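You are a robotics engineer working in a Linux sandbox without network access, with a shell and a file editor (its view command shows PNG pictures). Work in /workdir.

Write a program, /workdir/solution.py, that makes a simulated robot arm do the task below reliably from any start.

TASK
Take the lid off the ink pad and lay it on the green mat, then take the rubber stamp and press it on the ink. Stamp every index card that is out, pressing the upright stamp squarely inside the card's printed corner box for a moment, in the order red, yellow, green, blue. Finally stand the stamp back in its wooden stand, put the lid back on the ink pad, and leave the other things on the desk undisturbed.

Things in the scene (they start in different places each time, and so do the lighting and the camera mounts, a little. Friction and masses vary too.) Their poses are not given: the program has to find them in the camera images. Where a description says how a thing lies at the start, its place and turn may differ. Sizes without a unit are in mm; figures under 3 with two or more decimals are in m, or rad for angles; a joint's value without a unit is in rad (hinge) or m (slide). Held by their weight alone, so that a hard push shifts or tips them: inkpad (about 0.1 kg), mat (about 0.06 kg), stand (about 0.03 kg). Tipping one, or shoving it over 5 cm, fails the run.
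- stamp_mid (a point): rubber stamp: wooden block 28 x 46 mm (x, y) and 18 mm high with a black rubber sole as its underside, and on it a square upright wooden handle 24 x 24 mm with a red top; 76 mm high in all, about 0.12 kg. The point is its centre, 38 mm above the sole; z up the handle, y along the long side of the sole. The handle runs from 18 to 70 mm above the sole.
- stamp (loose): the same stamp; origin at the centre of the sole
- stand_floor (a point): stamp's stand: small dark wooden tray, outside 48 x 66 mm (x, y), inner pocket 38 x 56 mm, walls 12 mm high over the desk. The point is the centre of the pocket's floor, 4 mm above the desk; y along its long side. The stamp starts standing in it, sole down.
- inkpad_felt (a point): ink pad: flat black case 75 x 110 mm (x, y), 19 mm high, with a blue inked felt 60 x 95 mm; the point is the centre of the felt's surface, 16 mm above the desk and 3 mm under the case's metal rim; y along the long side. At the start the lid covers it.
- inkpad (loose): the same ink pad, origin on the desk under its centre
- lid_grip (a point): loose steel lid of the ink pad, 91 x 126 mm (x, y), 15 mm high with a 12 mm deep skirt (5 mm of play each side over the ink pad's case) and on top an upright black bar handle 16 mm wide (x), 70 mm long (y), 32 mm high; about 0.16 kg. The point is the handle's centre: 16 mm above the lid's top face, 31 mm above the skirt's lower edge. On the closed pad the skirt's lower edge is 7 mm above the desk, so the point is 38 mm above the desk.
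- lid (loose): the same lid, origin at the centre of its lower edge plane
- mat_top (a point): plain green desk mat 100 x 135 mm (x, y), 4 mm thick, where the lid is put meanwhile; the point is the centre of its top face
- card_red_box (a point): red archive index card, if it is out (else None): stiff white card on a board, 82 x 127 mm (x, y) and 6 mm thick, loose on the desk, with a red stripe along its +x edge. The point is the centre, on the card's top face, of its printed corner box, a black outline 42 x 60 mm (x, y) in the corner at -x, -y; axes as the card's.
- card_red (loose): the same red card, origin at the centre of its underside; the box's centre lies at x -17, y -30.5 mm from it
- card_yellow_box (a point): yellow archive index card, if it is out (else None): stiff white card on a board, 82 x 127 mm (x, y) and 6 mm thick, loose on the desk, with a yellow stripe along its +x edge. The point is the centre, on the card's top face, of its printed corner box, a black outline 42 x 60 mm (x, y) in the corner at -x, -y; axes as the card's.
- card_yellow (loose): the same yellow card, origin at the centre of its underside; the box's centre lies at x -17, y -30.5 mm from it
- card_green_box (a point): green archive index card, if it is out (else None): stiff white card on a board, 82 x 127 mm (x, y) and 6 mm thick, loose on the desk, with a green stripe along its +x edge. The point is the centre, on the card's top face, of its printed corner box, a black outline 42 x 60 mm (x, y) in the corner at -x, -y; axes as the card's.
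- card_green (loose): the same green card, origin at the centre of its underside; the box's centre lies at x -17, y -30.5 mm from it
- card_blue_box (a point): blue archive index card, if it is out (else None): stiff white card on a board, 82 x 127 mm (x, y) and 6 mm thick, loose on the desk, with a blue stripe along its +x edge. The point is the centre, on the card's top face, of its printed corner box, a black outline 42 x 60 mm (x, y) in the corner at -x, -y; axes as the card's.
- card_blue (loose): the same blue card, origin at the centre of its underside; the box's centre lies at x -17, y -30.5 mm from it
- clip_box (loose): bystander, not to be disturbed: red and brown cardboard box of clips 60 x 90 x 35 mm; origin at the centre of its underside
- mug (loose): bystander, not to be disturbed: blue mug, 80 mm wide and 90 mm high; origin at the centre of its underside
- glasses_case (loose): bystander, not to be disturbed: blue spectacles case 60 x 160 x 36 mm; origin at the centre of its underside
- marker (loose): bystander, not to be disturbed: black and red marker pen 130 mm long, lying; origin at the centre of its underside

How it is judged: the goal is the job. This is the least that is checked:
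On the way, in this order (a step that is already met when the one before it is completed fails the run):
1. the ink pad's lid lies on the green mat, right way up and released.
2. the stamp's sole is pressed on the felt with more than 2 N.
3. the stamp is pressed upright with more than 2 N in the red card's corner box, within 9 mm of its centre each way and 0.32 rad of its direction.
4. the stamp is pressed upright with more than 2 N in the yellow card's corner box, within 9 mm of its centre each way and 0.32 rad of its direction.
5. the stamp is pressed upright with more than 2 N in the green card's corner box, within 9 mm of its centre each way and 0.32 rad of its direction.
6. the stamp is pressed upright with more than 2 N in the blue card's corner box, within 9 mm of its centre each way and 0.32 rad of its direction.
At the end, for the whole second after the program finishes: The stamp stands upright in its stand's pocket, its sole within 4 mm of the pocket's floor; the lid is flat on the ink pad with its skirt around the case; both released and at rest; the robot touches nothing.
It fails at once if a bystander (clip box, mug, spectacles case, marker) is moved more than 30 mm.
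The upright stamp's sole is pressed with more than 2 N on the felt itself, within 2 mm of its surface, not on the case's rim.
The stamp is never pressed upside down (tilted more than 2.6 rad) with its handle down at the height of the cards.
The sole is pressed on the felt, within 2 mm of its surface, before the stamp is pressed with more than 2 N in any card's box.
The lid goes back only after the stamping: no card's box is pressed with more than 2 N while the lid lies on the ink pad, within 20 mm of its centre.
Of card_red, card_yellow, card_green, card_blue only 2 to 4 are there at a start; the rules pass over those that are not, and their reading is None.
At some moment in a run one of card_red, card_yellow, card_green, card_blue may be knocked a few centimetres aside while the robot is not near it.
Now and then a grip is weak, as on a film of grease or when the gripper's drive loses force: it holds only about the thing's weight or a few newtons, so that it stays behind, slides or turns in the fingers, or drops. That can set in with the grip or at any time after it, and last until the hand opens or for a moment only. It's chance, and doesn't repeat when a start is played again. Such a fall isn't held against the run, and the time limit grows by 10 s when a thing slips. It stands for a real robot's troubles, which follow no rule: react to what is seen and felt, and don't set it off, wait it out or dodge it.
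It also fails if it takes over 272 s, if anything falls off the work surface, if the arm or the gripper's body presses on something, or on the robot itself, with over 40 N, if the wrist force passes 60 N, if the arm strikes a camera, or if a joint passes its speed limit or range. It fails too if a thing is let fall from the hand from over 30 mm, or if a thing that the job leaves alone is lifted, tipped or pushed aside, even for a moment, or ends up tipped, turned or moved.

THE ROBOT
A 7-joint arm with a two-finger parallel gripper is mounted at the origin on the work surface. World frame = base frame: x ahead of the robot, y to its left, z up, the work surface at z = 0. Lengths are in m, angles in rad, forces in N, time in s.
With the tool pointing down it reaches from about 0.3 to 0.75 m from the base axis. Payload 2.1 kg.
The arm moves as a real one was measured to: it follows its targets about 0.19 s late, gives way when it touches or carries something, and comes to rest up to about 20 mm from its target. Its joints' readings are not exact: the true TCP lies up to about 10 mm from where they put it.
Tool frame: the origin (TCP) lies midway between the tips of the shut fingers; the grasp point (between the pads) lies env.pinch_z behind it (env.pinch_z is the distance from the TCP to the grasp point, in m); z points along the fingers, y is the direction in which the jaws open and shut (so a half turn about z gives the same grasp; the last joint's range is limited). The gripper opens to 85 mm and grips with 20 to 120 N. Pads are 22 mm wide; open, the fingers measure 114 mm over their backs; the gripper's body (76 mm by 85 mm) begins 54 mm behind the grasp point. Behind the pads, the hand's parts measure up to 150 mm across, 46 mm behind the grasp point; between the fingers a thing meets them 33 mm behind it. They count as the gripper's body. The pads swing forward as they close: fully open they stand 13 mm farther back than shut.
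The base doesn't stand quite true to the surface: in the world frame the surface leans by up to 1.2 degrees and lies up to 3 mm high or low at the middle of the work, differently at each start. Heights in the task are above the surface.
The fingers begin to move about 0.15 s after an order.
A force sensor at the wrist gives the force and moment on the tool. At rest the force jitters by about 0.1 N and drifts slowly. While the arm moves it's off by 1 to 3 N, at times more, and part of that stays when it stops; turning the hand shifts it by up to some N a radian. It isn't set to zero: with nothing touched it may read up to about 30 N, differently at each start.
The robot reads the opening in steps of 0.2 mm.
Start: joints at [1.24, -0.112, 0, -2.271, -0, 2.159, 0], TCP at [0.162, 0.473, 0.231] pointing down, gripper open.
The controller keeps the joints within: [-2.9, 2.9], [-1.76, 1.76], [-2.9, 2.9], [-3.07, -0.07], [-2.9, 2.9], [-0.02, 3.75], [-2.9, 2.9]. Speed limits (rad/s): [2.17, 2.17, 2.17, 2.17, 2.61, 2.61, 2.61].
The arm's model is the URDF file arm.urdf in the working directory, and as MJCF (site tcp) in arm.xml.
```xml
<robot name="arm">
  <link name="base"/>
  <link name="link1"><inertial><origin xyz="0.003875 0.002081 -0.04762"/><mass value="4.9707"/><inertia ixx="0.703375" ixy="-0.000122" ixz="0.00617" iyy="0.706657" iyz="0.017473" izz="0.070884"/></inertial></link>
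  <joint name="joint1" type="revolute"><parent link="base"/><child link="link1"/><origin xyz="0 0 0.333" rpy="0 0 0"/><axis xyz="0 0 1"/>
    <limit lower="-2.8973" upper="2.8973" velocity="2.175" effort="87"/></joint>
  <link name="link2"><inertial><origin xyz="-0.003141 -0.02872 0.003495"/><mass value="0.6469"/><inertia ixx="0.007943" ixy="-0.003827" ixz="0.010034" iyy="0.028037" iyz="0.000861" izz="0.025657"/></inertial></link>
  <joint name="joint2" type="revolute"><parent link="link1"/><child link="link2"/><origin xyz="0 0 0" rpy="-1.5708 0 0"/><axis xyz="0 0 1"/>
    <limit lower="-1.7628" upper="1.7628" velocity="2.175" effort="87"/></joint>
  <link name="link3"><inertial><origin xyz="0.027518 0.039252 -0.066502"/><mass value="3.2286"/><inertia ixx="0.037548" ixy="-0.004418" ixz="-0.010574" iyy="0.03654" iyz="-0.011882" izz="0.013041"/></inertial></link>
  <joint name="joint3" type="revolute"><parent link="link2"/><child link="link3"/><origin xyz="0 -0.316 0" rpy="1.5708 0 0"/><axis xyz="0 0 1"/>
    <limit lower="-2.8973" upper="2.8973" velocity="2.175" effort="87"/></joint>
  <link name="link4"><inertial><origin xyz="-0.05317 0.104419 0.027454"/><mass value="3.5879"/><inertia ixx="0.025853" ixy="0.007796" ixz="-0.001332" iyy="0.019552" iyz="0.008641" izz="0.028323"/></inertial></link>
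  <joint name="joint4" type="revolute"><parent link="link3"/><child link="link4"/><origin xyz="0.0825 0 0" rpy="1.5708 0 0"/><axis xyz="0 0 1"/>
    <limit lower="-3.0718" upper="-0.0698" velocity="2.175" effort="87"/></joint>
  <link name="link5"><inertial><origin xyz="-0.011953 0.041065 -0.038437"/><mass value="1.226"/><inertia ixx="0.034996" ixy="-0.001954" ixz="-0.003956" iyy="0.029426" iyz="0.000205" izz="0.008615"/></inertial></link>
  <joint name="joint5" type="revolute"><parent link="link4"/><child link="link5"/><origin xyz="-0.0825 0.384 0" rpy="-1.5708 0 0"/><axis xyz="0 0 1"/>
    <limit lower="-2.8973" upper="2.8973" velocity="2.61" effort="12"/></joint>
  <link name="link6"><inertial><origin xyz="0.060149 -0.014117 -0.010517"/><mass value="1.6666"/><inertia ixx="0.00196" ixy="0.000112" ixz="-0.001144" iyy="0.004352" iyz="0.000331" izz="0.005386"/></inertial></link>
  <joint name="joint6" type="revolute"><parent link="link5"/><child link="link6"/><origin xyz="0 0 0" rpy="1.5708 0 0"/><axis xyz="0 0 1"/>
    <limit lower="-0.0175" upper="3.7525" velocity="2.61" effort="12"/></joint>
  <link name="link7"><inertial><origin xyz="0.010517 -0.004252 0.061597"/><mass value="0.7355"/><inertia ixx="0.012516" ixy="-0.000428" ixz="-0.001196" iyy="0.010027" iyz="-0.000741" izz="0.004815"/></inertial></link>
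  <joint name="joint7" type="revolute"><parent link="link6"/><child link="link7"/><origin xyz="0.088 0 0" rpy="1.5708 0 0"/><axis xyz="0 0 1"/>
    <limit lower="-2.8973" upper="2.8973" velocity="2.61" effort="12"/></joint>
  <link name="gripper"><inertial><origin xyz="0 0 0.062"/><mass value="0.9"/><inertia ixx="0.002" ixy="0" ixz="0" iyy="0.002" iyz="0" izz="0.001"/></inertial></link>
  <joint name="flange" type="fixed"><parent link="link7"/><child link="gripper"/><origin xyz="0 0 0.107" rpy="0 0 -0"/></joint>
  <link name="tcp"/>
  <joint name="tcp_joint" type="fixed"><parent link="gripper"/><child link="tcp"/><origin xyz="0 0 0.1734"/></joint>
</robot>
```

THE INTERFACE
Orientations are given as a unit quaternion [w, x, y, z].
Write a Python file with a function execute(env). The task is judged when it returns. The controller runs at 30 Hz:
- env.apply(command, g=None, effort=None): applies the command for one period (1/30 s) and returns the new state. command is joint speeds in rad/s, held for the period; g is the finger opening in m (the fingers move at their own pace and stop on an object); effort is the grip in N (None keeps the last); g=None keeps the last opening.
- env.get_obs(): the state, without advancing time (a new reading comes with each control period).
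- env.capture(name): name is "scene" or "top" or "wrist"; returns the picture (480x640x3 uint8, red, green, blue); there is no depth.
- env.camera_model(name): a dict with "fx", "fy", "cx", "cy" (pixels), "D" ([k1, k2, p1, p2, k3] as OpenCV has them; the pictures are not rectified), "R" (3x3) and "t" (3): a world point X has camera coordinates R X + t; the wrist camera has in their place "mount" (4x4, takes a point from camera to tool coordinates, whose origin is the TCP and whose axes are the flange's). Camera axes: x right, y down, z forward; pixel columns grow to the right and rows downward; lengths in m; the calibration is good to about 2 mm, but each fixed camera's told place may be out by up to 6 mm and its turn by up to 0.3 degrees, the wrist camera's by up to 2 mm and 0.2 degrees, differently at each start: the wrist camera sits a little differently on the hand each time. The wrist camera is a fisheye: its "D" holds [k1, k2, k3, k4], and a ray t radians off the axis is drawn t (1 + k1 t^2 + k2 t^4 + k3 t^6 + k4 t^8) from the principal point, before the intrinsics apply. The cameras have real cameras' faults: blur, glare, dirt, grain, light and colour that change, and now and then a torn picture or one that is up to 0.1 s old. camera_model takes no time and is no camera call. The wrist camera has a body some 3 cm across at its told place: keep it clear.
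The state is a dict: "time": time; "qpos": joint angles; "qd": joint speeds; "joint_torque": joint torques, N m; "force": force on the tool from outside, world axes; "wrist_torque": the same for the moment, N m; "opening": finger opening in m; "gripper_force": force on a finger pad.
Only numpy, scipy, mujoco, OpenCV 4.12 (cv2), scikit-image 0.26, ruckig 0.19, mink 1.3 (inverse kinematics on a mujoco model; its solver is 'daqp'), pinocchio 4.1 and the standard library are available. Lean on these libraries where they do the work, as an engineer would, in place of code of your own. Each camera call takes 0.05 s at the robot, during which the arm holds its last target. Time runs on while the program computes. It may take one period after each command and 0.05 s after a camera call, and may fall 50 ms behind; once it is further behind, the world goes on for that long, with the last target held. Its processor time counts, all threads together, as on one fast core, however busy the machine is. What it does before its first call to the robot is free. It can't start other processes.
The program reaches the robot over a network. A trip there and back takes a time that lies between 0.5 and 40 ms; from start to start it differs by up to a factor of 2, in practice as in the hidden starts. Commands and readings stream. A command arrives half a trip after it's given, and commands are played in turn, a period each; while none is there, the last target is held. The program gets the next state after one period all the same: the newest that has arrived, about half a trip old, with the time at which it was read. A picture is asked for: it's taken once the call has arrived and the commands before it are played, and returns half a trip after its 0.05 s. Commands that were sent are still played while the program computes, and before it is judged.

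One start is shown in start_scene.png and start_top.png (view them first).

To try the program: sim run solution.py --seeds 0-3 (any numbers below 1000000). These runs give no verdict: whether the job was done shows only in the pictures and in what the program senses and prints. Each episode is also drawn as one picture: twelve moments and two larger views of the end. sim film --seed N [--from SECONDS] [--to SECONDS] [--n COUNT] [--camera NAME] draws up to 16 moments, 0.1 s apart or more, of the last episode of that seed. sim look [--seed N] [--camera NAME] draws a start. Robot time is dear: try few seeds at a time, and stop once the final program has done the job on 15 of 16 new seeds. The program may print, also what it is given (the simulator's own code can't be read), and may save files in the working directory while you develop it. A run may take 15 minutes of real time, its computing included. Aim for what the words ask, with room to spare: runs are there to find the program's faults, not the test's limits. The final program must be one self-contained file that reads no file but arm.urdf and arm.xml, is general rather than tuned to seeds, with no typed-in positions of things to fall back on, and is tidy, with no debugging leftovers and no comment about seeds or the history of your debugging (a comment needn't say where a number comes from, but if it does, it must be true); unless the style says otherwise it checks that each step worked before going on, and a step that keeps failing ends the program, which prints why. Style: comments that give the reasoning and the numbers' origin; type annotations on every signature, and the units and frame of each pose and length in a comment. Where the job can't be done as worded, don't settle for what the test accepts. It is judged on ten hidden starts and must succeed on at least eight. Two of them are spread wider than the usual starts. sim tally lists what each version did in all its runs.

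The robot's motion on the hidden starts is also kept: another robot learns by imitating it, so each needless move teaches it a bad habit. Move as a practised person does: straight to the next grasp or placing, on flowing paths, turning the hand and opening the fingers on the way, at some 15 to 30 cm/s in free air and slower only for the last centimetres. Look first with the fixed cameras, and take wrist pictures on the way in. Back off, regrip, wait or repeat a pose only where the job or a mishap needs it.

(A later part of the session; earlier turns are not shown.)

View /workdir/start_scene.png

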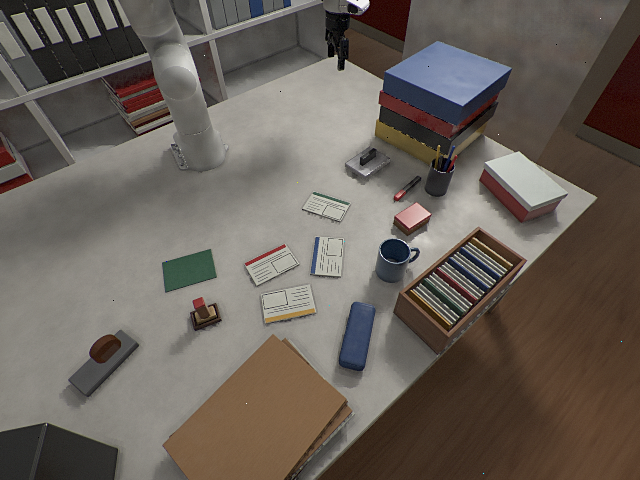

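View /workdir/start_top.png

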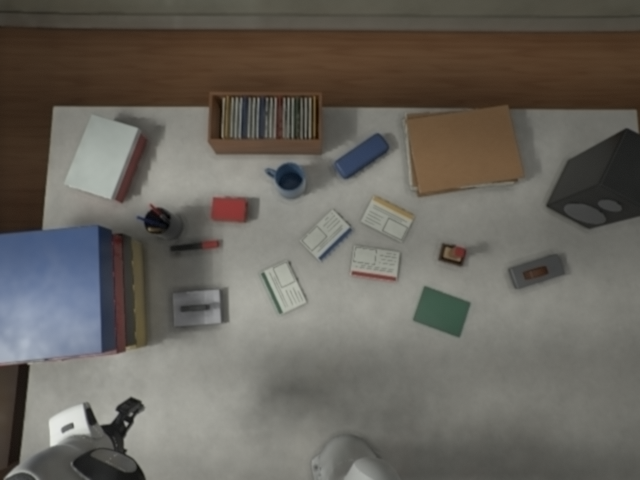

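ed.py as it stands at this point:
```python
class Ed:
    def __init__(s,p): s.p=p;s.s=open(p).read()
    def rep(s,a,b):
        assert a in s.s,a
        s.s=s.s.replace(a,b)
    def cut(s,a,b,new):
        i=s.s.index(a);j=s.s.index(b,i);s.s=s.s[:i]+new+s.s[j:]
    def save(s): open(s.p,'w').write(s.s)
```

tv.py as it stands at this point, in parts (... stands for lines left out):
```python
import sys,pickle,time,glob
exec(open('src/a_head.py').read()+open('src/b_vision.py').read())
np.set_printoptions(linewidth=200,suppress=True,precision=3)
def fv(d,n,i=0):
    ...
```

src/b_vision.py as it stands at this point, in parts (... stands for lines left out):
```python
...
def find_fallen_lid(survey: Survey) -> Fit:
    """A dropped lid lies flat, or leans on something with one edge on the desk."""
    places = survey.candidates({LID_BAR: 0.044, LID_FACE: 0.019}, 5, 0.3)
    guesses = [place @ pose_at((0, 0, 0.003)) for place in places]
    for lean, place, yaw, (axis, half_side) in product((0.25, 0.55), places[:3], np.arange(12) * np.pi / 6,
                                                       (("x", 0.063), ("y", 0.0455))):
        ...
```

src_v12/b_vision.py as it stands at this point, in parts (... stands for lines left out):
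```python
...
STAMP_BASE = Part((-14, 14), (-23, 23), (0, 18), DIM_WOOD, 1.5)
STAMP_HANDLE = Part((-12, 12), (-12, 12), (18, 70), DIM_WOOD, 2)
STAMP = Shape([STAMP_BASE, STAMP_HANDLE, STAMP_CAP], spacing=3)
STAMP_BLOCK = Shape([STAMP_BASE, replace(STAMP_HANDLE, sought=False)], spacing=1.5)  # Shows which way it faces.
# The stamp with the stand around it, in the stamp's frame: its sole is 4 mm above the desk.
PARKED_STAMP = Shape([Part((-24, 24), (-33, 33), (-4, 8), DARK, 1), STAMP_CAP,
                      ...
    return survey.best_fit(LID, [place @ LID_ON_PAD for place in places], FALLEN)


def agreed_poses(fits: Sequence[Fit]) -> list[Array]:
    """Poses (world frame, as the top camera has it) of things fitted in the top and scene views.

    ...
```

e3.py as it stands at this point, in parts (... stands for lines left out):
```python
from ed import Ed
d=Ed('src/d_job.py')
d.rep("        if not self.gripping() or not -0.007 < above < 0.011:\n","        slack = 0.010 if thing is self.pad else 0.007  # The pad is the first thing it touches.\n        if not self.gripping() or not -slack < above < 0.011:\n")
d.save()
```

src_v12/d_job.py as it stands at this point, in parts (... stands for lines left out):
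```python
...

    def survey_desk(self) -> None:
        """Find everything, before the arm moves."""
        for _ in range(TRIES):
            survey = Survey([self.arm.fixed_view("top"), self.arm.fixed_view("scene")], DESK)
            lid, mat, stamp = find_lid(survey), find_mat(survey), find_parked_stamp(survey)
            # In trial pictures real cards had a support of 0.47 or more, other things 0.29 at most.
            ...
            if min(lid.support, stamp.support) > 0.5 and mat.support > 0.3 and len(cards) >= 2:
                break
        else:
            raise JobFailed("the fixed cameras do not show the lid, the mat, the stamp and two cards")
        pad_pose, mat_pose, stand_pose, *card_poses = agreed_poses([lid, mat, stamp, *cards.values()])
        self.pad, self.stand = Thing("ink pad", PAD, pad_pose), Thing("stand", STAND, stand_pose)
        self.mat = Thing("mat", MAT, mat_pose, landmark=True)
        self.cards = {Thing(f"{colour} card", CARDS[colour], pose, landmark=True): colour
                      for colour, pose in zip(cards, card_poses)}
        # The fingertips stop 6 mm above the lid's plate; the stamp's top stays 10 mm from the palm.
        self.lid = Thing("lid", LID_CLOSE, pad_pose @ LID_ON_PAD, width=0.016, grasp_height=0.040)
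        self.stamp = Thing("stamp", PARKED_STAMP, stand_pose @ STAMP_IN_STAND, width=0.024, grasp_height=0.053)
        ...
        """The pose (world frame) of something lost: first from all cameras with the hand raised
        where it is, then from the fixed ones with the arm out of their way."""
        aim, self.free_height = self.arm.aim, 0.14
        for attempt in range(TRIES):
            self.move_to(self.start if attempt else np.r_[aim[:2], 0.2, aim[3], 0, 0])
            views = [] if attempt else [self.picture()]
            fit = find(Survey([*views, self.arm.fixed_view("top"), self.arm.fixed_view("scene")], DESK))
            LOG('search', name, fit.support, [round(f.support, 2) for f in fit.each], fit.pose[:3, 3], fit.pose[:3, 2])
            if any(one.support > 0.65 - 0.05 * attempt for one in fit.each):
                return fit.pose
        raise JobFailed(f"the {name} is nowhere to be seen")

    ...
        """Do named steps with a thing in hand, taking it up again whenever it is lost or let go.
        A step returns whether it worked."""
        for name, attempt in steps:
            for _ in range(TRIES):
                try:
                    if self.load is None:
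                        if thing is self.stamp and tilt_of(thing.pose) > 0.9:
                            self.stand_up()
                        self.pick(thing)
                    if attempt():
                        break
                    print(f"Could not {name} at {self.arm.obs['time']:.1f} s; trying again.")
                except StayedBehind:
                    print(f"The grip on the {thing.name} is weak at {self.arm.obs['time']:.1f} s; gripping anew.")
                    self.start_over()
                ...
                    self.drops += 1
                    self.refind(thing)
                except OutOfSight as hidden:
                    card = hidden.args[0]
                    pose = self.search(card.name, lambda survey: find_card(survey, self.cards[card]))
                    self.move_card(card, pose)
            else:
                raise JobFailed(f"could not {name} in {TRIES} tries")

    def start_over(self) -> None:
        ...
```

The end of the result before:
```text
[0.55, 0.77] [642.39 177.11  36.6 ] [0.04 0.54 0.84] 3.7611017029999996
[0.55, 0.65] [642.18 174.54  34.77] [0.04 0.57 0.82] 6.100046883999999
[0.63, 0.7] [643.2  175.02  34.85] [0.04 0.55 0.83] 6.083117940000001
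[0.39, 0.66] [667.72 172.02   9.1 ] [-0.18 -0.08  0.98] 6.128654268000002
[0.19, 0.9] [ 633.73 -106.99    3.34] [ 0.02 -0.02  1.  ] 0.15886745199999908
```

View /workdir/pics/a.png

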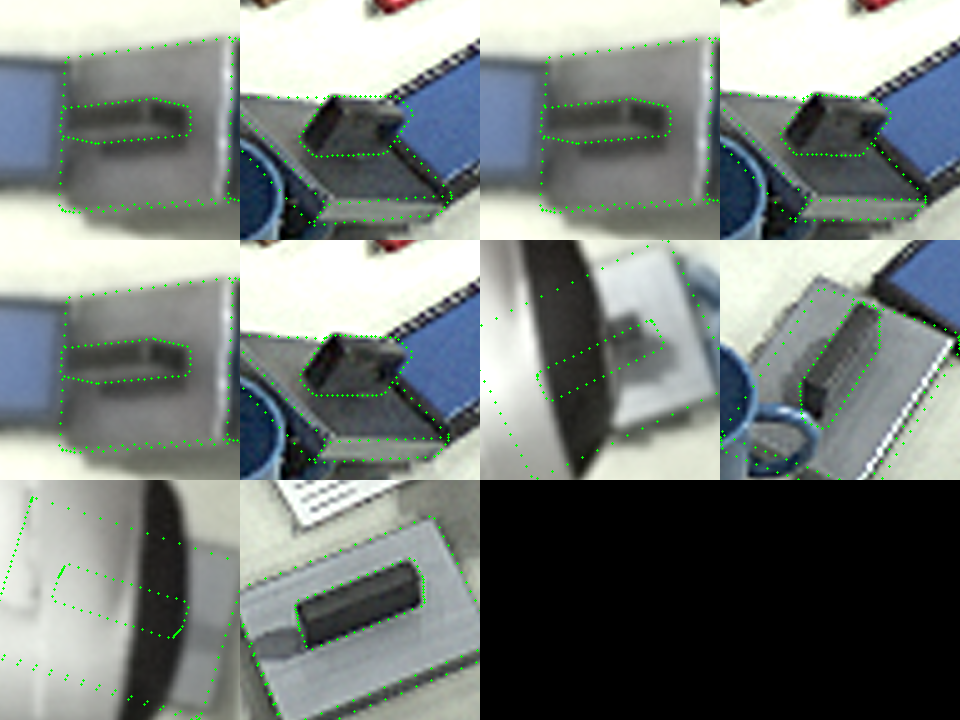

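```bash
cd /workdir && export OMP_NUM_THREADS=1 && cat > e6.py <<'E'
from ed import Ed
b=Ed('src/b_vision.py')
b.cut("    guesses = [place @ pose_at((0, 0, 0.003)) for place in places]","def agreed_poses",'''    flat = survey.best_fit(LID, [place @ pose_at((0, 0, 0.003)) for place in places], FALLEN)
    if any(fit.support > 0.65 for fit in flat.each):
        return flat
    guesses, hinges = [], (("x", 0.063), ("y", 0.0455))  # The axis it leans about; m from edge to centre.
    for place, lean, yaw, (axis, half) in product(places[:3], (0.25, 0.55), np.arange(12) * np.pi / 6, hinges):
        leaning = place @ pose_at((0, 0, half * np.sin(lean)), yaw) @ turn(axis, lean)
        leaning[:2, 3] -= 0.03 * leaning[:2, 2]  # The handle, 30 mm up, is what was seen at the place.
        guesses.append(leaning)
    return survey.best_fit(LID, guesses, FALLEN, enough=0.7)


''')
b.rep('''STAMP_BLOCK = Shape([STAMP_BASE, replace(STAMP_HANDLE, sought=False)], spacing=1.5)  # Shows which way it faces.''','''# The block alone, which shows which way the stamp faces.
STAMP_BLOCK = Shape([STAMP_BASE, replace(STAMP_HANDLE, sought=False)], spacing=1.5)''') if 'STAMP_BLOCK = ' in b.s else None
b.save()
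d=Ed('src/d_job.py')
d.cut("        for _ in range(TRIES):\n            survey = Survey([self.arm.fixed_view(\"top\")","                break\n        else:\n            raise JobFailed(\"the fixed",'''        for attempt in range(TRIES):
            survey = Survey([self.arm.fixed_view("top"), self.arm.fixed_view("scene")], DESK)
            lid, mat, stamp = find_lid(survey), find_mat(survey), find_parked_stamp(survey)
            # In trial pictures real cards had a support of over 0.45, other things under 0.3.
            cards = {colour: fit for colour in COLOURS if (fit := find_card(survey, colour)).support > 0.31}
            if min(lid.support, stamp.support, mat.support + 0.2) > 0.5 - 0.02 * attempt and len(cards) >= 2:
''')
d.rep('''        # The fingertips stop 6 mm''','''        # Those in between are left for the wrist camera to judge.
        self.doubtful = {card for card, colour in self.cards.items() if cards[colour].support < 0.42}
        # The fingertips stop 6 mm''')
d.rep('''                    card = hidden.args[0]
''','''                    card = hidden.args[0]
                    if card in self.doubtful:
                        print(f"Seen from close by, there is no {card.name}.")
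                        break
''')
d.rep('''                    if attempt():
                        break
''','''                    if attempt():
                        print(f"Done at {self.arm.obs['time']:.1f} s: {name}.")
                        break
''')
d.save()
E
python e6.py; cat > mk.sh <<'E'
cat src/[a-d]_*.py | grep -vE '^\s*(if weak and not self.slipping: )?LOG\(' > solution.py
python -m py_compile solution.py && grep -n LOG solution.py; awk 'length>120{print FILENAME":"NR": "length}' solution.py; wc -l solution.py
python - <<'P'
import ast,re
s=open('solution.py').read();t=ast.parse(s)
for n in ast.walk(t):
    if isinstance(n,ast.FunctionDef):
        if n.returns is None or any(a.annotation is None and a.arg!='self' for a in n.args.args): print('unannotated',n.name)
        if not ast.get_docstring(n): print('nodoc',n.name,n.lineno)
from collections import Counter
c=Counter(re.findall(r'[A-Za-z_]\w*',s))
names={n.id for n in ast.walk(t) if isinstance(n,ast.Name)}|{n.attr for n in ast.walk(t) if isinstance(n,ast.Attribute) and isinstance(n.ctx,ast.Store)}|{n.name for n in ast.walk(t) if isinstance(n,(ast.FunctionDef,ast.alias,ast.ClassDef))}
print('once:',[n for n in names if c[n]==1 and n not in dir(__builtins__)])
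P
E
sh mk.sh; sed -n '/^class GripLost/,$p' solution.py | head -c 29000
```

```text
solution.py:769: 122
solution.py:961: 123
solution.py:962: 131
solution.py:1151: 122
solution.py:1566: 126
1605 solution.py
nodoc __init__ 639
nodoc __init__ 724
nodoc __init__ 1006
once: ['target_position', 'execute', 'annotations', 'max_velocity', 'control_interface', 'numpy', 'synchronization', 'target_velocity', 'max_jerk', 'max_acceleration']
class GripLost(Exception):
    """The thing has left the fingers, or never got between them."""


class StayedBehind(Exception):
    """The grip gave way before the thing had left its place."""


class OutOfSight(Exception):
    """The wrist camera cannot find a card."""


TRIES = 6  # At any one step.
TOUCH_SPEED = 0.03  # m/s over the last centimetre.
PRESS, SET_DOWN = 8.0, 6.0  # N; the task asks for 2, and the sensor may be off by 3 after a move.
FINGER_ROOM = 0.028  # m by which the fingers open wider than a handle.
HALF_TURN = turn("z", np.pi)


def within_reach(xy: Array) -> Array:
    """The nearest point (m, world frame) that the hand reaches with ease."""
    return unit(xy) * np.clip(norm(xy), 0.33, 0.70)


class Job:
    """The whole task, step by step."""

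    def __init__(self, env: Any) -> None:
        kinematics = Kinematics()
        for patch in (*STRIPE.values(), MAT_FACE, LID_BAR, LID_FACE, STAND_FACE, STAMP_TOP, STAMP_SIDE, MUG_MOUTH):
            patch_filters(patch, DESK.shape)  # Computing is free until the first call to the robot.
        self.arm = Arm(env, kinematics)
        self.pinch = env.pinch_z
        self.start = self.arm.aim.copy()  # Tool coordinates; from here the arm hides nothing.
        self.home_yaw = self.start[3]  # rad; the hand's yaw keeps near this one.
        self.load: Thing | None = None
        self.held = np.eye(4)  # The load's pose in the tool frame.
        self.taken_at: Array | None = None  # Tool coordinates of the grasp, until the load is away.
        self.slipping = False  # The grip has been weak since the load last touched down.
        self.exact_grip = True  # The load sits in the fingers just as when it left its seat.
        self.facing_unsure = False  # The stamp has fallen, and may be a quarter turn out.
        self.drops = 0
        self.studied: set[Thing] = set()  # Seats that were measured afresh after a miss.
        self.free_height = 0.0  # m; the TCP rises to this before it moves sideways.
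        self.survey_desk()

    # -- seeing

    def survey_desk(self) -> None:
        """Find everything, before the arm moves."""
        for attempt in range(TRIES):
            survey = Survey([self.arm.fixed_view("top"), self.arm.fixed_view("scene")], DESK)
            lid, mat, stamp = find_lid(survey), find_mat(survey), find_parked_stamp(survey)
            # In trial pictures real cards had a support of over 0.45, other things under 0.3.
            cards = {colour: fit for colour in COLOURS if (fit := find_card(survey, colour)).support > 0.31}
            if min(lid.support, stamp.support, mat.support + 0.2) > 0.5 - 0.02 * attempt and len(cards) >= 2:
                break
        else:
            raise JobFailed("the fixed cameras do not show the lid, the mat, the stamp and two cards")
        pad_pose, mat_pose, stand_pose, *card_poses = agreed_poses([lid, mat, stamp, *cards.values()])
        self.pad, self.stand = Thing("ink pad", PAD, pad_pose), Thing("stand", STAND, stand_pose)
        self.mat = Thing("mat", MAT, mat_pose, landmark=True)
        self.cards = {Thing(f"{colour} card", CARDS[colour], pose, landmark=True): colour
                      for colour, pose in zip(cards, card_poses)}
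        # Those in between are left for the wrist camera to judge.
        self.doubtful = {card for card, colour in self.cards.items() if cards[colour].support < 0.42}
        # The fingertips stop 6 mm above the lid's plate; the stamp's top stays 10 mm from the palm.
        self.lid = Thing("lid", LID_CLOSE, pad_pose @ LID_ON_PAD, width=0.016, grasp_height=0.040)
        self.stamp = Thing("stamp", PARKED_STAMP, stand_pose @ STAMP_IN_STAND, width=0.024, grasp_height=0.053)
        self.map = DeskMap([self.lid, self.stamp, self.pad, self.stand, self.mat, *self.cards],
                           [(self.lid, self.pad), (self.stamp, self.stand)], self.arm)
        self.seat = {self.lid: self.pad, self.stamp: self.stand}  # Where each belongs.
        self.unmoved = set(self.seat)  # Those still on their seats as at the start.
        # The spectacles case is blue too; taking it for a mug only raises a path a little.
        self.mugs = [place[:2, 3] for place in survey.candidates({MUG_MOUTH: 0.075}, 6, 0.3)]
        self.first_survey = survey

    def picture(self) -> View:
        """A wrist picture with the hand and its load masked out; the load is checked in it."""
        image, joints, speed = self.arm.wrist_picture()
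        self.map.new_picture(joints, speed)
        tool = np.linalg.inv(self.map.mount)  # In the camera's frame.
        view = View(image, self.arm.wrist, self.map.camera(), [(tool, *hand_boxes(self.arm.obs["opening"]))])
        if self.load:
            self.check_hold(replace(view, pose=self.map.mount))
            view.screens.append((tool @ self.held, self.load.shape.low - 0.002, self.load.shape.high + 0.002))
        return view

    def check_hold(self, view: View) -> None:
        """Refine where the load sits along the pads; the view is placed in the tool frame."""
        fit = fit_shape(self.load.shape, self.held, view, IN_HAND)
        if fit.support > 0.45 and fit.evidence > 30:
            self.held[0, 3] += 0.4 * (fit.pose[0, 3] - self.held[0, 3])

    def look(self, thing: Thing) -> bool:
        """Take a wrist picture on the way to a thing; true if its pose is now known well enough."""
        view = self.picture()
        if self.map.doubt(thing) > 0.002 and thing not in self.cards:
            guides = [other for other in self.map.things if other.landmark and other is not thing
                      and len(outline(other.shape, other.pose, view).points) > 35]
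            for guide in sorted(guides, key=lambda other: norm(other.pose[:3, 3] - thing.pose[:3, 3]))[:3]:
                self.map.sight(guide, view, 0.55)
        near = norm(thing.pose[:2, 3] - self.map.tool[:2, 3]) < 0.12
        surprise = self.map.sight(thing, view, 0.5 if thing.landmark else 0.35) if near or thing.landmark else np.inf
        if thing in self.cards:  # A card may have been knocked, so only the sight of it will do.
            in_view = len(outline(thing.shape, thing.pose, view).points) > 50
            if surprise == np.inf and in_view and self.refind_card(thing, view):
                surprise = self.map.sight(thing, view, 0.5)
            return surprise < 0.005
        if thing is self.mat:  # The lid hides it from above, but here a few mm do not matter.
            return self.map.doubt(thing) < 0.005
        return self.map.doubt(thing) < 0.0025 and not 0.004 < surprise < np.inf

    def refind_card(self, card: Thing, view: View) -> bool:
        """Search a wrist picture for a card that is not where it was."""
        fit = find_card(Survey([view], Grid(card.pose[:2, 3], (80, 80))), self.cards[card])
        if fit.support > 0.55:
            self.move_card(card, fit.pose)
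        return fit.support > 0.55

    def move_card(self, card: Thing, pose: Array) -> None:
        """Take note that a card has slid over the desk to about that pose (world frame)."""
        slide = np.linalg.inv(card.pose) @ pose
        self.map.put(card, card.pose @ pose_at((*slide[:2, 3], 0), yaw_of(slide)), SHOVED)

    def on_desk(self, xy: Array, yaw: float = 0.0) -> Array:
        """Pose (world frame) of something standing on the desk at xy (m), turned by yaw (rad)."""
        desk = self.mat.pose
        local = transform(np.linalg.inv(desk), np.r_[xy, desk[2, 3]])
        return desk @ pose_at((*local[:2], 0), yaw - yaw_of(desk))

    # -- moving

    def step(self, target: Array, sink: float | None = None, touching: bool = False) -> None:
        """Arm.step, while feeling for the load."""
        self.arm.step(target, sink, touching)
        if self.load is None:
            return
        empty, weak = self.empty(), not self.gripping()
        if weak:
            self.slipping, self.exact_grip = True, False
        if (empty or weak) and self.taken_at is not None:
            raise StayedBehind
        if empty:
            raise GripLost

    def empty(self) -> bool:
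        """Whether the fingers have closed further than the load's handle would let them."""
        return self.arm.obs["opening"] < self.load.width - 0.004

    def gripping(self) -> bool:
        """Whether the pads press about as hard as they were told to."""
        return self.arm.obs["gripper_force"] > 0.5 * self.arm.effort

    def move_to(self, target: Array) -> None:
        """Go to tool coordinates in free air, gaining height first."""
        deadline = self.arm.obs["time"] + 10
        while norm(self.arm.aim - target) > 0.002 and self.arm.obs["time"] < deadline:
            low = self.arm.aim[2] < min(self.free_height, target[2] - 0.005)
            if not low:
                self.taken_at = None
            self.step(np.r_[self.arm.aim[:2], target[2], self.arm.aim[3:]] if low else target)

    def hurdles(self, start: Array, end: Array) -> list[tuple[float, float, float]]:
        """What the hand must clear between two points (x, y; m, world frame): the distances to go
        (m) between which it is over each, and the TCP height (m, by the readings) needed there."""
        desk = max(self.on_desk(start)[2, 3], self.on_desk(end)[2, 3])
        radius, lift = 0.05, 0.018 + self.arm.tool[2, 3] - self.map.tool[2, 3]  # Of the fingers; margin.
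        if self.load:
            corners = self.load.corners(tool_pose(np.r_[0, 0, 0, self.arm.aim[3:]]) @ self.held)
            radius, lift = max(radius, np.linalg.norm(corners[:, :2], axis=1).max()), lift - corners[:, 2].min()
        obstacles = [(mug, 0.06, desk + 0.09) for mug in self.mugs]  # 60 mm takes in its handle.
        obstacles += [(thing.pose[:2, 3], 0.035, thing.top) for thing in (self.lid, self.stamp) if thing is not self.load]
        way, length = unit(start - end), norm(end - start)
        hurdles = [(np.inf, -np.inf, desk + 0.036 + lift)]  # The clip box or the case may be anywhere.
        for centre, size, height in obstacles:
            to_go = (centre - end) @ way
            room = (size + radius) ** 2 - norm(centre - end - to_go * way) ** 2
            if room > 0 and max(-0.04, -np.sqrt(room)) < to_go < length + min(0.04, np.sqrt(room)):
                hurdles.append((to_go + np.sqrt(room), to_go - np.sqrt(room), height + lift))
        return hurdles

    def approach(self, thing: Thing | None, goal: Callable[[], Array], gate: float) -> None:
        """Rise, travel and come down over a goal in one arc, looking at the thing on the way in.

        goal gives the tool coordinates by the latest estimate. The TCP stays gate (m) above it
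        until it is in line and the thing's pose is sure; the arm is left still sinking."""
        arm, start, deadline = self.arm, self.arm.aim.copy(), self.arm.obs["time"] + 15
        hurdles = self.hurdles(start[:2], goal()[:2])
        looks = [0.08, 0.012] if thing else []  # Distances to go (m) at which to take a picture.
        if thing and self.map.doubt(thing) > 0.004:
            looks.insert(0, 0.18)
        sure, last_look, extra_looks, leaving, peak = thing is None, -np.inf, 0, True, start[2]
        while arm.obs["time"] < deadline:
            target = goal() + np.r_[0, 0, gate, 0, 0, 0]
            to_go = norm(target[:2] - arm.aim[:2])
            away = max(to_go, 0.1 * np.abs(target[3:] - arm.aim[3:]).max())  # A turn counts too.
            rise = self.free_height
            if away > 0.03:  # Hold the height over what lies ahead; from above it, glide down.
                ahead = [(begin, height) for begin, end, height in hurdles if to_go > end]
                cruise = max(target[2] + 0.015, *(height for _, height in ahead))
                cruise += 0.015 * (self.load is not None and not self.gripping())  # It may slide lower.
                peak = max(peak, min(cruise, arm.aim[2]))
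                target[2] = max(cruise, min(peak, cruise + 0.45 * (away - 0.05)))
                # Sideways motion starts so gently that the hand gains 35 mm before it gets anywhere.
                rise = max(rise, *(height - 0.035 for begin, height in ahead if begin > to_go - 0.05))
            leaving = leaving and arm.aim[2] < rise
            if leaving:
                self.step(np.r_[start[:2], max(target[2], rise + 0.015), start[3:]])
                continue
            self.taken_at = None
            if (away < looks[0] if looks else not sure) and arm.obs["time"] > last_look + 0.15:
                extra_looks += not looks
                looks = [distance for distance in looks[1:] if distance < away or distance == looks[-1]]
                sure, last_look = self.look(thing), arm.obs["time"]
                if extra_looks >= 2 and not sure:
                    if thing in self.cards:
                        raise OutOfSight(thing)
                    sure = True  # The map's estimate stands; touch will tell if it was wrong.
            if not looks and sure and away < 0.008:
                return
            self.step(target)
        raise JobFailed("the arm does not get to where it is sent")

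    def sink_onto(self, target: Array, rim: float, force: float, dwell: float) -> float:
        """Go down until the load has borne on something with force (N) for dwell (s).

        target is where contact is due (tool coordinates); an edge may be met rim (m) higher.
        Returns by how much (m) contact came above the target, or -inf if it never came."""
        arm, zero, pressed, speed = self.arm, None, 0.0, TOUCH_SPEED
        heights, deadline = deque([np.inf], 3), arm.obs["time"] + 6
        while pressed < dwell:
            gap, tool = arm.aim[2] - target[2] - rim - 0.005, arm.tool
            # The sensor has no zero, so it is taken just before contact is due.
            if zero is None and (gap < 0 or arm.forces[-1] > np.median(arm.forces) + 5):
                zero = np.median(arm.forces)
            push = 0.0 if zero is None else arm.forces[-1] - zero
            if zero is None:
                sink = min(np.sqrt(speed ** 2 + 0.4 * gap), 0.12)  # Braking at 0.2 m/s^2.
            else:
                sink = np.clip(speed * (1 - push / force), -0.01, speed)
            if rim and 0 < tool[2, 3] - target[2] - rim < 0.008 and norm(tool[:2, 3] - target[:2]) > 0.003:
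                sink = min(sink, 0.01)  # Let it come into line before it meets the rim.
            # Motion alone can fake some newtons, so the hand must also have stopped.
            heights.append(tool[2, 3])
            pressed = pressed + PERIOD if push > 0.6 * force and np.ptp(heights) < 0.0008 else 0.0
            if arm.aim[2] < target[2] - 0.04 or arm.obs["time"] > deadline:
                break
            self.step(target, sink, push > 2)
        tool = arm.tool
        arm.stop_at(tool[2, 3])  # This lets go of the force.
        return tool[2, 3] - target[2] if pressed >= dwell else -np.inf

    def handier(self, tool_of: Callable[[Array], Array], thrift: float) -> tuple[Array, float]:
        """Of no turn and a half turn of the thing, the one that suits the hand, and the hand's yaw
        (rad). tool_of gives the tool pose (world frame) for either. The yaw keeps near the home
        yaw, so that a place is always visited alike, and by thrift near the present one."""
        options = []
        for spin in (np.eye(4), HALF_TURN):
            tool = tool_of(spin)
            bearing = np.arctan2(tool[1, 3], tool[0, 3])
            yaw = coordinates(tool, bearing)[3]  # Joint 7 is at about bearing - yaw.
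            cost = abs(yaw - self.home_yaw) + thrift * abs(yaw - self.arm.aim[3]) + 100 * (abs(yaw - bearing) > 2.7)
            options.append((cost, spin, yaw))
        return min(options, key=lambda option: option[0])[1:]

    # -- handling

    def lower(self, target: Array, reach: float) -> None:
        """Go down to tool coordinates, gently over the last reach (m); if something is in the
        way, stop short and raise the target to match. With a load, stop if it slips out."""
        arm, zero, blocked = self.arm, np.median(self.arm.forces), 0
        while arm.aim[2] > target[2] + 0.002 and blocked < 2 and not (self.load and self.empty()):
            arm.step(target, climb=min(np.sqrt(0.07 ** 2 + 0.5 * max(arm.aim[2] - target[2] - reach, 0)), CLIMB))
            blocked = blocked + 1 if arm.forces[-1] > zero + 8 else 0
        if arm.aim[2] > target[2] + 0.002 or blocked >= 2:
            target[2] = arm.tool[2, 3] + 0.001
            arm.stop_at(target[2])

    def grasp(self, thing: Thing, grasp: Array, yaw: float) -> None:
        """Close the fingers on a thing; grasp is the tool's pose in its frame, yaw (rad) about the
        hand's yaw there."""
        arm, taught = self.arm, thing.taught

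        def goal() -> Array:
            """The tool coordinates for the grasp."""
            return self.map.as_read(thing.pose @ grasp, yaw) if taught is None else taught.at.copy()

        arm.opening = thing.width + FINGER_ROOM
        reach = thing.top - (thing.pose @ grasp)[2, 3]  # How far the fingertips go down past its top.
        self.approach(thing if taught is None else None, goal, reach + 0.003)
        target = goal()
        self.lower(target, reach)
        deadline = arm.obs["time"] + 0.4
        while norm(arm.tool[:2, 3] - target[:2]) > 0.002 and arm.obs["time"] < deadline:
            arm.step(target)
        arm.opening, deadline = 0.0, arm.obs["time"] + 0.8  # They start late enough for the last mm.
        while not self.gripping() and arm.obs["time"] < deadline:
            arm.step(target)
        self.load, self.slipping, self.taken_at = thing, False, coordinates(arm.tool, target[3])
        if not -0.004 < arm.obs["opening"] - thing.width < 0.007:  # Not its handle, or far askew.
            raise GripLost
        # The jaws square the thing up and centre it; along them it stays where it was.
        if taught is None:
            self.held, found = np.linalg.inv(grasp), np.linalg.inv(self.map.tool) @ thing.pose
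        else:
            self.held, found = taught.held.copy(), np.linalg.inv(arm.tool) @ tool_pose(taught.at) @ taught.held
        self.held[[0, 2], 3] = found[[0, 2], 3]
        self.exact_grip = thing in self.unmoved or taught is not None
        self.free_height = arm.aim[2] + 0.022  # Clear of the stand's wall or the pad's case.
        if not self.gripping():
            raise StayedBehind

    def pick(self, thing: Thing) -> None:
        """Take an upright thing by its handle, with its long side along the pads."""
        grasp = pose_at((0, 0, thing.grasp_height - self.pinch), np.pi / 2) @ POINT_DOWN
        spin, yaw = self.handier(lambda spin: thing.pose @ spin @ grasp, 0.0)
        self.grasp(thing, spin @ grasp, yaw)
        if thing in self.unmoved:
            self.seat[thing].taught = Taught(self.taken_at, self.held)
            if thing is self.lid:
                self.home_yaw = self.taken_at[3]
        if thing is self.stamp:
            thing.shape = STAMP
            if self.facing_unsure:
                self.check_facing()

    def check_facing(self) -> None:
        """Lift the stamp and see which way its block lies: from afar a quarter turn hardly shows."""
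        self.move_to(self.arm.aim + np.r_[0, 0, 0.06, 0, 0, 0])
        self.free_height = -np.inf
        options, evidence = [self.held, self.held @ turn("z", np.pi / 2)], np.zeros(2)
        for _ in range(2):
            view = self.picture()
            view = replace(view, pose=self.map.mount, screens=view.screens[:1])
            evidence += [fit_shape(STAMP_BLOCK, held, view, IN_HAND).evidence for held in options]
        self.held, self.facing_unsure = options[evidence.argmax()], False

    def open_fingers(self) -> None:
        """Let go of the load where the hand is."""
        arm, wide = self.arm, self.load.width + 0.005
        self.load, self.taken_at, arm.opening = None, None, self.load.width + FINGER_ROOM
        target, deadline = arm.aim.copy(), arm.obs["time"] + 1
        while arm.obs["opening"] < wide and arm.obs["time"] < deadline:
            arm.step(target)

    def release(self, trusted: bool) -> None:
        """Let go of the load and note where it is; if the grip is trusted, also how to take it again."""
        arm, thing = self.arm, self.load
        thing.taught = Taught(coordinates(arm.tool, arm.aim[3]), self.held) if trusted else None
        self.map.put(thing, self.map.tool @ self.held, APART if trusted else 0.5 * LOST)
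        self.open_fingers()
        self.free_height = thing.top + arm.tool[2, 3] - self.map.tool[2, 3]

    def bring(self, thing: Thing, seat: Array, rim: float, force: float, dwell: float,
              taught: Taught | None = None) -> tuple[float, float]:
        """Carry the load to its seat (a pose in the thing's frame), or back to where it was taught,
        and bear down as in sink_onto.

        Returns by how much (m) it came to rest above the seat, and how far (m) to the side."""
        def tool_of(spin: Array) -> Array:
            """The tool pose (world frame) that seats the load."""
            return thing.pose @ seat @ spin @ np.linalg.inv(self.held)

        spin, yaw = self.handier(tool_of, 1.5 if thing in self.cards else 0.0)

        def goal() -> Array:
            """The same as tool coordinates."""
            if taught is None:
                return self.map.as_read(tool_of(spin), yaw)
            return coordinates(tool_pose(taught.at) @ taught.held @ np.linalg.inv(self.held), taught.at[3])

        self.approach(thing if taught is None else None, goal, rim + 0.012)
        self.unmoved.discard(self.load)
        target = goal()
        above = self.sink_onto(target, rim + 0.02 * self.slipping, force, dwell)
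        self.free_height = self.arm.aim[2] + rim + 0.005
        return above, norm(self.arm.tool[:2, 3] - target[:2])

    # -- mishaps

    def view_from_aside(self, thing: Thing) -> None:
        """Measure afresh a thing that the load hides from above."""
        aim = self.arm.aim
        shift = 0.1 * np.array([np.cos(aim[3]), np.sin(aim[3])])  # The camera looks behind the hand.
        self.free_height = aim[2] + 0.06
        self.move_to(np.r_[within_reach(aim[:2] + shift), aim[2] + 0.1, aim[3:]])
        thing.taught = None
        self.map.put(thing, thing.pose, SHOVED)
        for _ in range(3):
            self.look(thing)

    def search(self, name: str, find: Callable[[Survey], Fit], where: Array | bool = True) -> Array:
        """The pose (world frame) of something lost near the hand, on the marked cells of DESK.

        All cameras look with the hand raised where it is. Unless two of them agree, the arm draws
        back out of the fixed cameras' way, and in the end the whole desk is searched."""
        aim, self.free_height = self.arm.aim.copy(), 0.14
        near = np.linalg.norm(DESK.xy - aim[:2], axis=2) < 0.22
        vantages = [np.r_[aim[:2], 0.2, aim[3], 0, 0], np.r_[0.31 * unit(aim[:2]), 0.22, aim[3], 0, 0]]
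        for attempt in range(TRIES):
            self.move_to(vantages[attempt] if attempt < 2 else self.start)
            views = [self.picture()] if attempt < 2 else []
            views += [self.arm.fixed_view("top"), self.arm.fixed_view("scene")]
            fit = find(Survey(views, DESK, where & (near | (attempt > 2))))
            *_, second, best = sorted([0.0, 0.0, *(one.support for one in fit.each)])
            if best > (0.6 if attempt else 0.65) and second >= 0.45 - 0.12 * attempt:
                return fit.pose
        raise JobFailed(f"the {name} is nowhere to be seen")

    def refind(self, thing: Thing) -> None:
        """Locate a thing that the fingers have lost."""
        self.load, self.taken_at, self.arm.opening = None, None, thing.width + FINGER_ROOM
        self.unmoved.discard(thing)
        if thing is self.lid:
            pose = self.search(thing.name, find_fallen_lid)
        else:  # What was brown or red from the start is not the stamp, unless it is the stand.
            by_stand = np.linalg.norm(DESK.xy - self.stand.pose[:2, 3], axis=2) < 0.06
            pose = self.search(thing.name, self.find_stamp, by_stand | ~self.first_survey.wood_or_red())
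        lowest = thing.corners(pose)[:, 2].min()
        if lowest < 0.012:  # On the desk or a card: the map knows that height better than the cameras.
            pose[2, 3] += self.on_desk(pose[:2, 3])[2, 3] + 0.002 - lowest
        self.map.put(thing, pose, LOST)
        thing.taught = None
        for other in self.map.things:  # It may have shoved what it fell on.
            if other is not thing and norm(other.pose[:2, 3] - pose[:2, 3]) < 0.12:
                other.taught = None
                self.map.put(other, other.pose, SHOVED)

    def find_stamp(self, survey: Survey) -> Fit:
        """The stamp, wherever it is; in the stand it looks different."""
        parked = survey.best_fit(PARKED_STAMP, [self.stand.pose @ STAMP_IN_STAND], ON_DESK)
        in_stand = any(fit.support > 0.72 and survey.shows_red_cap(index, fit.pose)
                       for index, fit in enumerate(parked.each))
        self.stamp.shape, self.facing_unsure = PARKED_STAMP if in_stand else STAMP, not in_stand
        return parked if in_stand else find_fallen_stamp(survey)

    def stand_up(self) -> None:
        """Set a lying stamp on its sole: take it with the hand leaning towards the handle's end,
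        turn it a quarter turn about the jaws' axis, and put it down leaning the other way."""
        arm, stamp, height = self.arm, self.stamp, 0.13  # m; room for the stamp to swing.
        for grasp, taking, putting in self.ways_to_stand_up():
            over = [np.r_[values[:2], height, values[3:]] for values in (taking, putting)]
            if arm.kinematics.can_follow([arm.aim, over[0], taking, *over, putting], arm.plan[-1][1]):
                break
        else:
            raise JobFailed("the arm cannot reach the fallen stamp in a way that would stand it up")
        self.grasp(stamp, grasp, taking[3])
        self.free_height = height - 0.01

        def goal() -> Array:
            """The tool coordinates with the stamp put down, by the latest estimate of the grip."""
            return self.map.as_read(tool_pose(putting) @ np.linalg.inv(self.held @ grasp), putting[3])

        self.move_to(np.r_[goal()[:2], height, goal()[3:]])
        self.picture()
        self.sink_onto(goal(), 0.008, SET_DOWN, 0.1)
        self.release(False)
        self.move_to(np.r_[arm.aim[:2], height, arm.aim[3:]])

    def ways_to_stand_up(self) -> Iterator[tuple[Array, Array, Array]]:
        """Ways to move the lying stamp to a bare spot, best first: the tool's pose in the stamp's
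        frame, and the true tool coordinates at which it is taken and put down."""
        stamp, xy = self.stamp, self.bare_spot()
        bearing = np.arctan2(xy[1], xy[0])
        # A negative swing leaves the wrist camera on top of the hand when the stamp is put down.
        for swing in (-55, 45, -65, 55, -75, -40, -90, 90):
            grasps = [pose_at((0, 0, 0.05), quarter * np.pi / 2) @ POINT_DOWN @ turn("y", np.radians(swing))
                      @ pose_at((0, 0, self.pinch)) for quarter in range(4)]
            tool = min((stamp.pose @ grasp for grasp in grasps), key=lambda pose: pose[2, 2])
            # The pads are 22 mm wide; their lower corner stays 4 mm above what the stamp lies on.
            tool[2, 3] = stamp.corners(stamp.pose)[:, 2].min() + 0.004 + 0.011 * abs(tool[2, 0])
            grasp = np.linalg.inv(stamp.pose) @ tool
            taking = coordinates(tool, np.arctan2(tool[1, 3], tool[0, 3]))
            if abs(swing) == 90:  # As a last resort it is only laid down again, in a handier direction.
                yield grasp, taking, np.r_[xy, taking[2], bearing + 1.2, taking[4:]]
                continue
            # The hand lies towards the middle of the desk and the base, away from the mug.
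            for side, slant in product(np.copysign(1, [-bearing, bearing]), (2.0, 1.6)):
                yaw = bearing + side * slant - np.arctan2(-grasp[1, 2], -grasp[0, 2])
                yield grasp, taking, coordinates(self.on_desk(xy, yaw) @ grasp, bearing)

    def bare_spot(self) -> Array:
        """The place (x, y; m, world frame) nearest the stamp with room for a leaning hand."""
        radius = np.linalg.norm(DESK.xy, axis=2)
        free = (self.first_survey.bare_desk() > 0.05) & (radius > 0.38) & (radius < 0.55)
        for thing in self.map.things:
            if thing is not self.stamp:
                free &= np.linalg.norm(DESK.xy - thing.pose[:2, 3], axis=2) > 0.12
        if not free.any():
            raise JobFailed("there is no bare spot on which to stand the fallen stamp")
        spots = DESK.xy[free]
        return spots[np.linalg.norm(spots - self.stamp.pose[:2, 3], axis=1).argmin()]

    def with_load(self, thing: Thing, steps: Sequence[tuple[str, C
```

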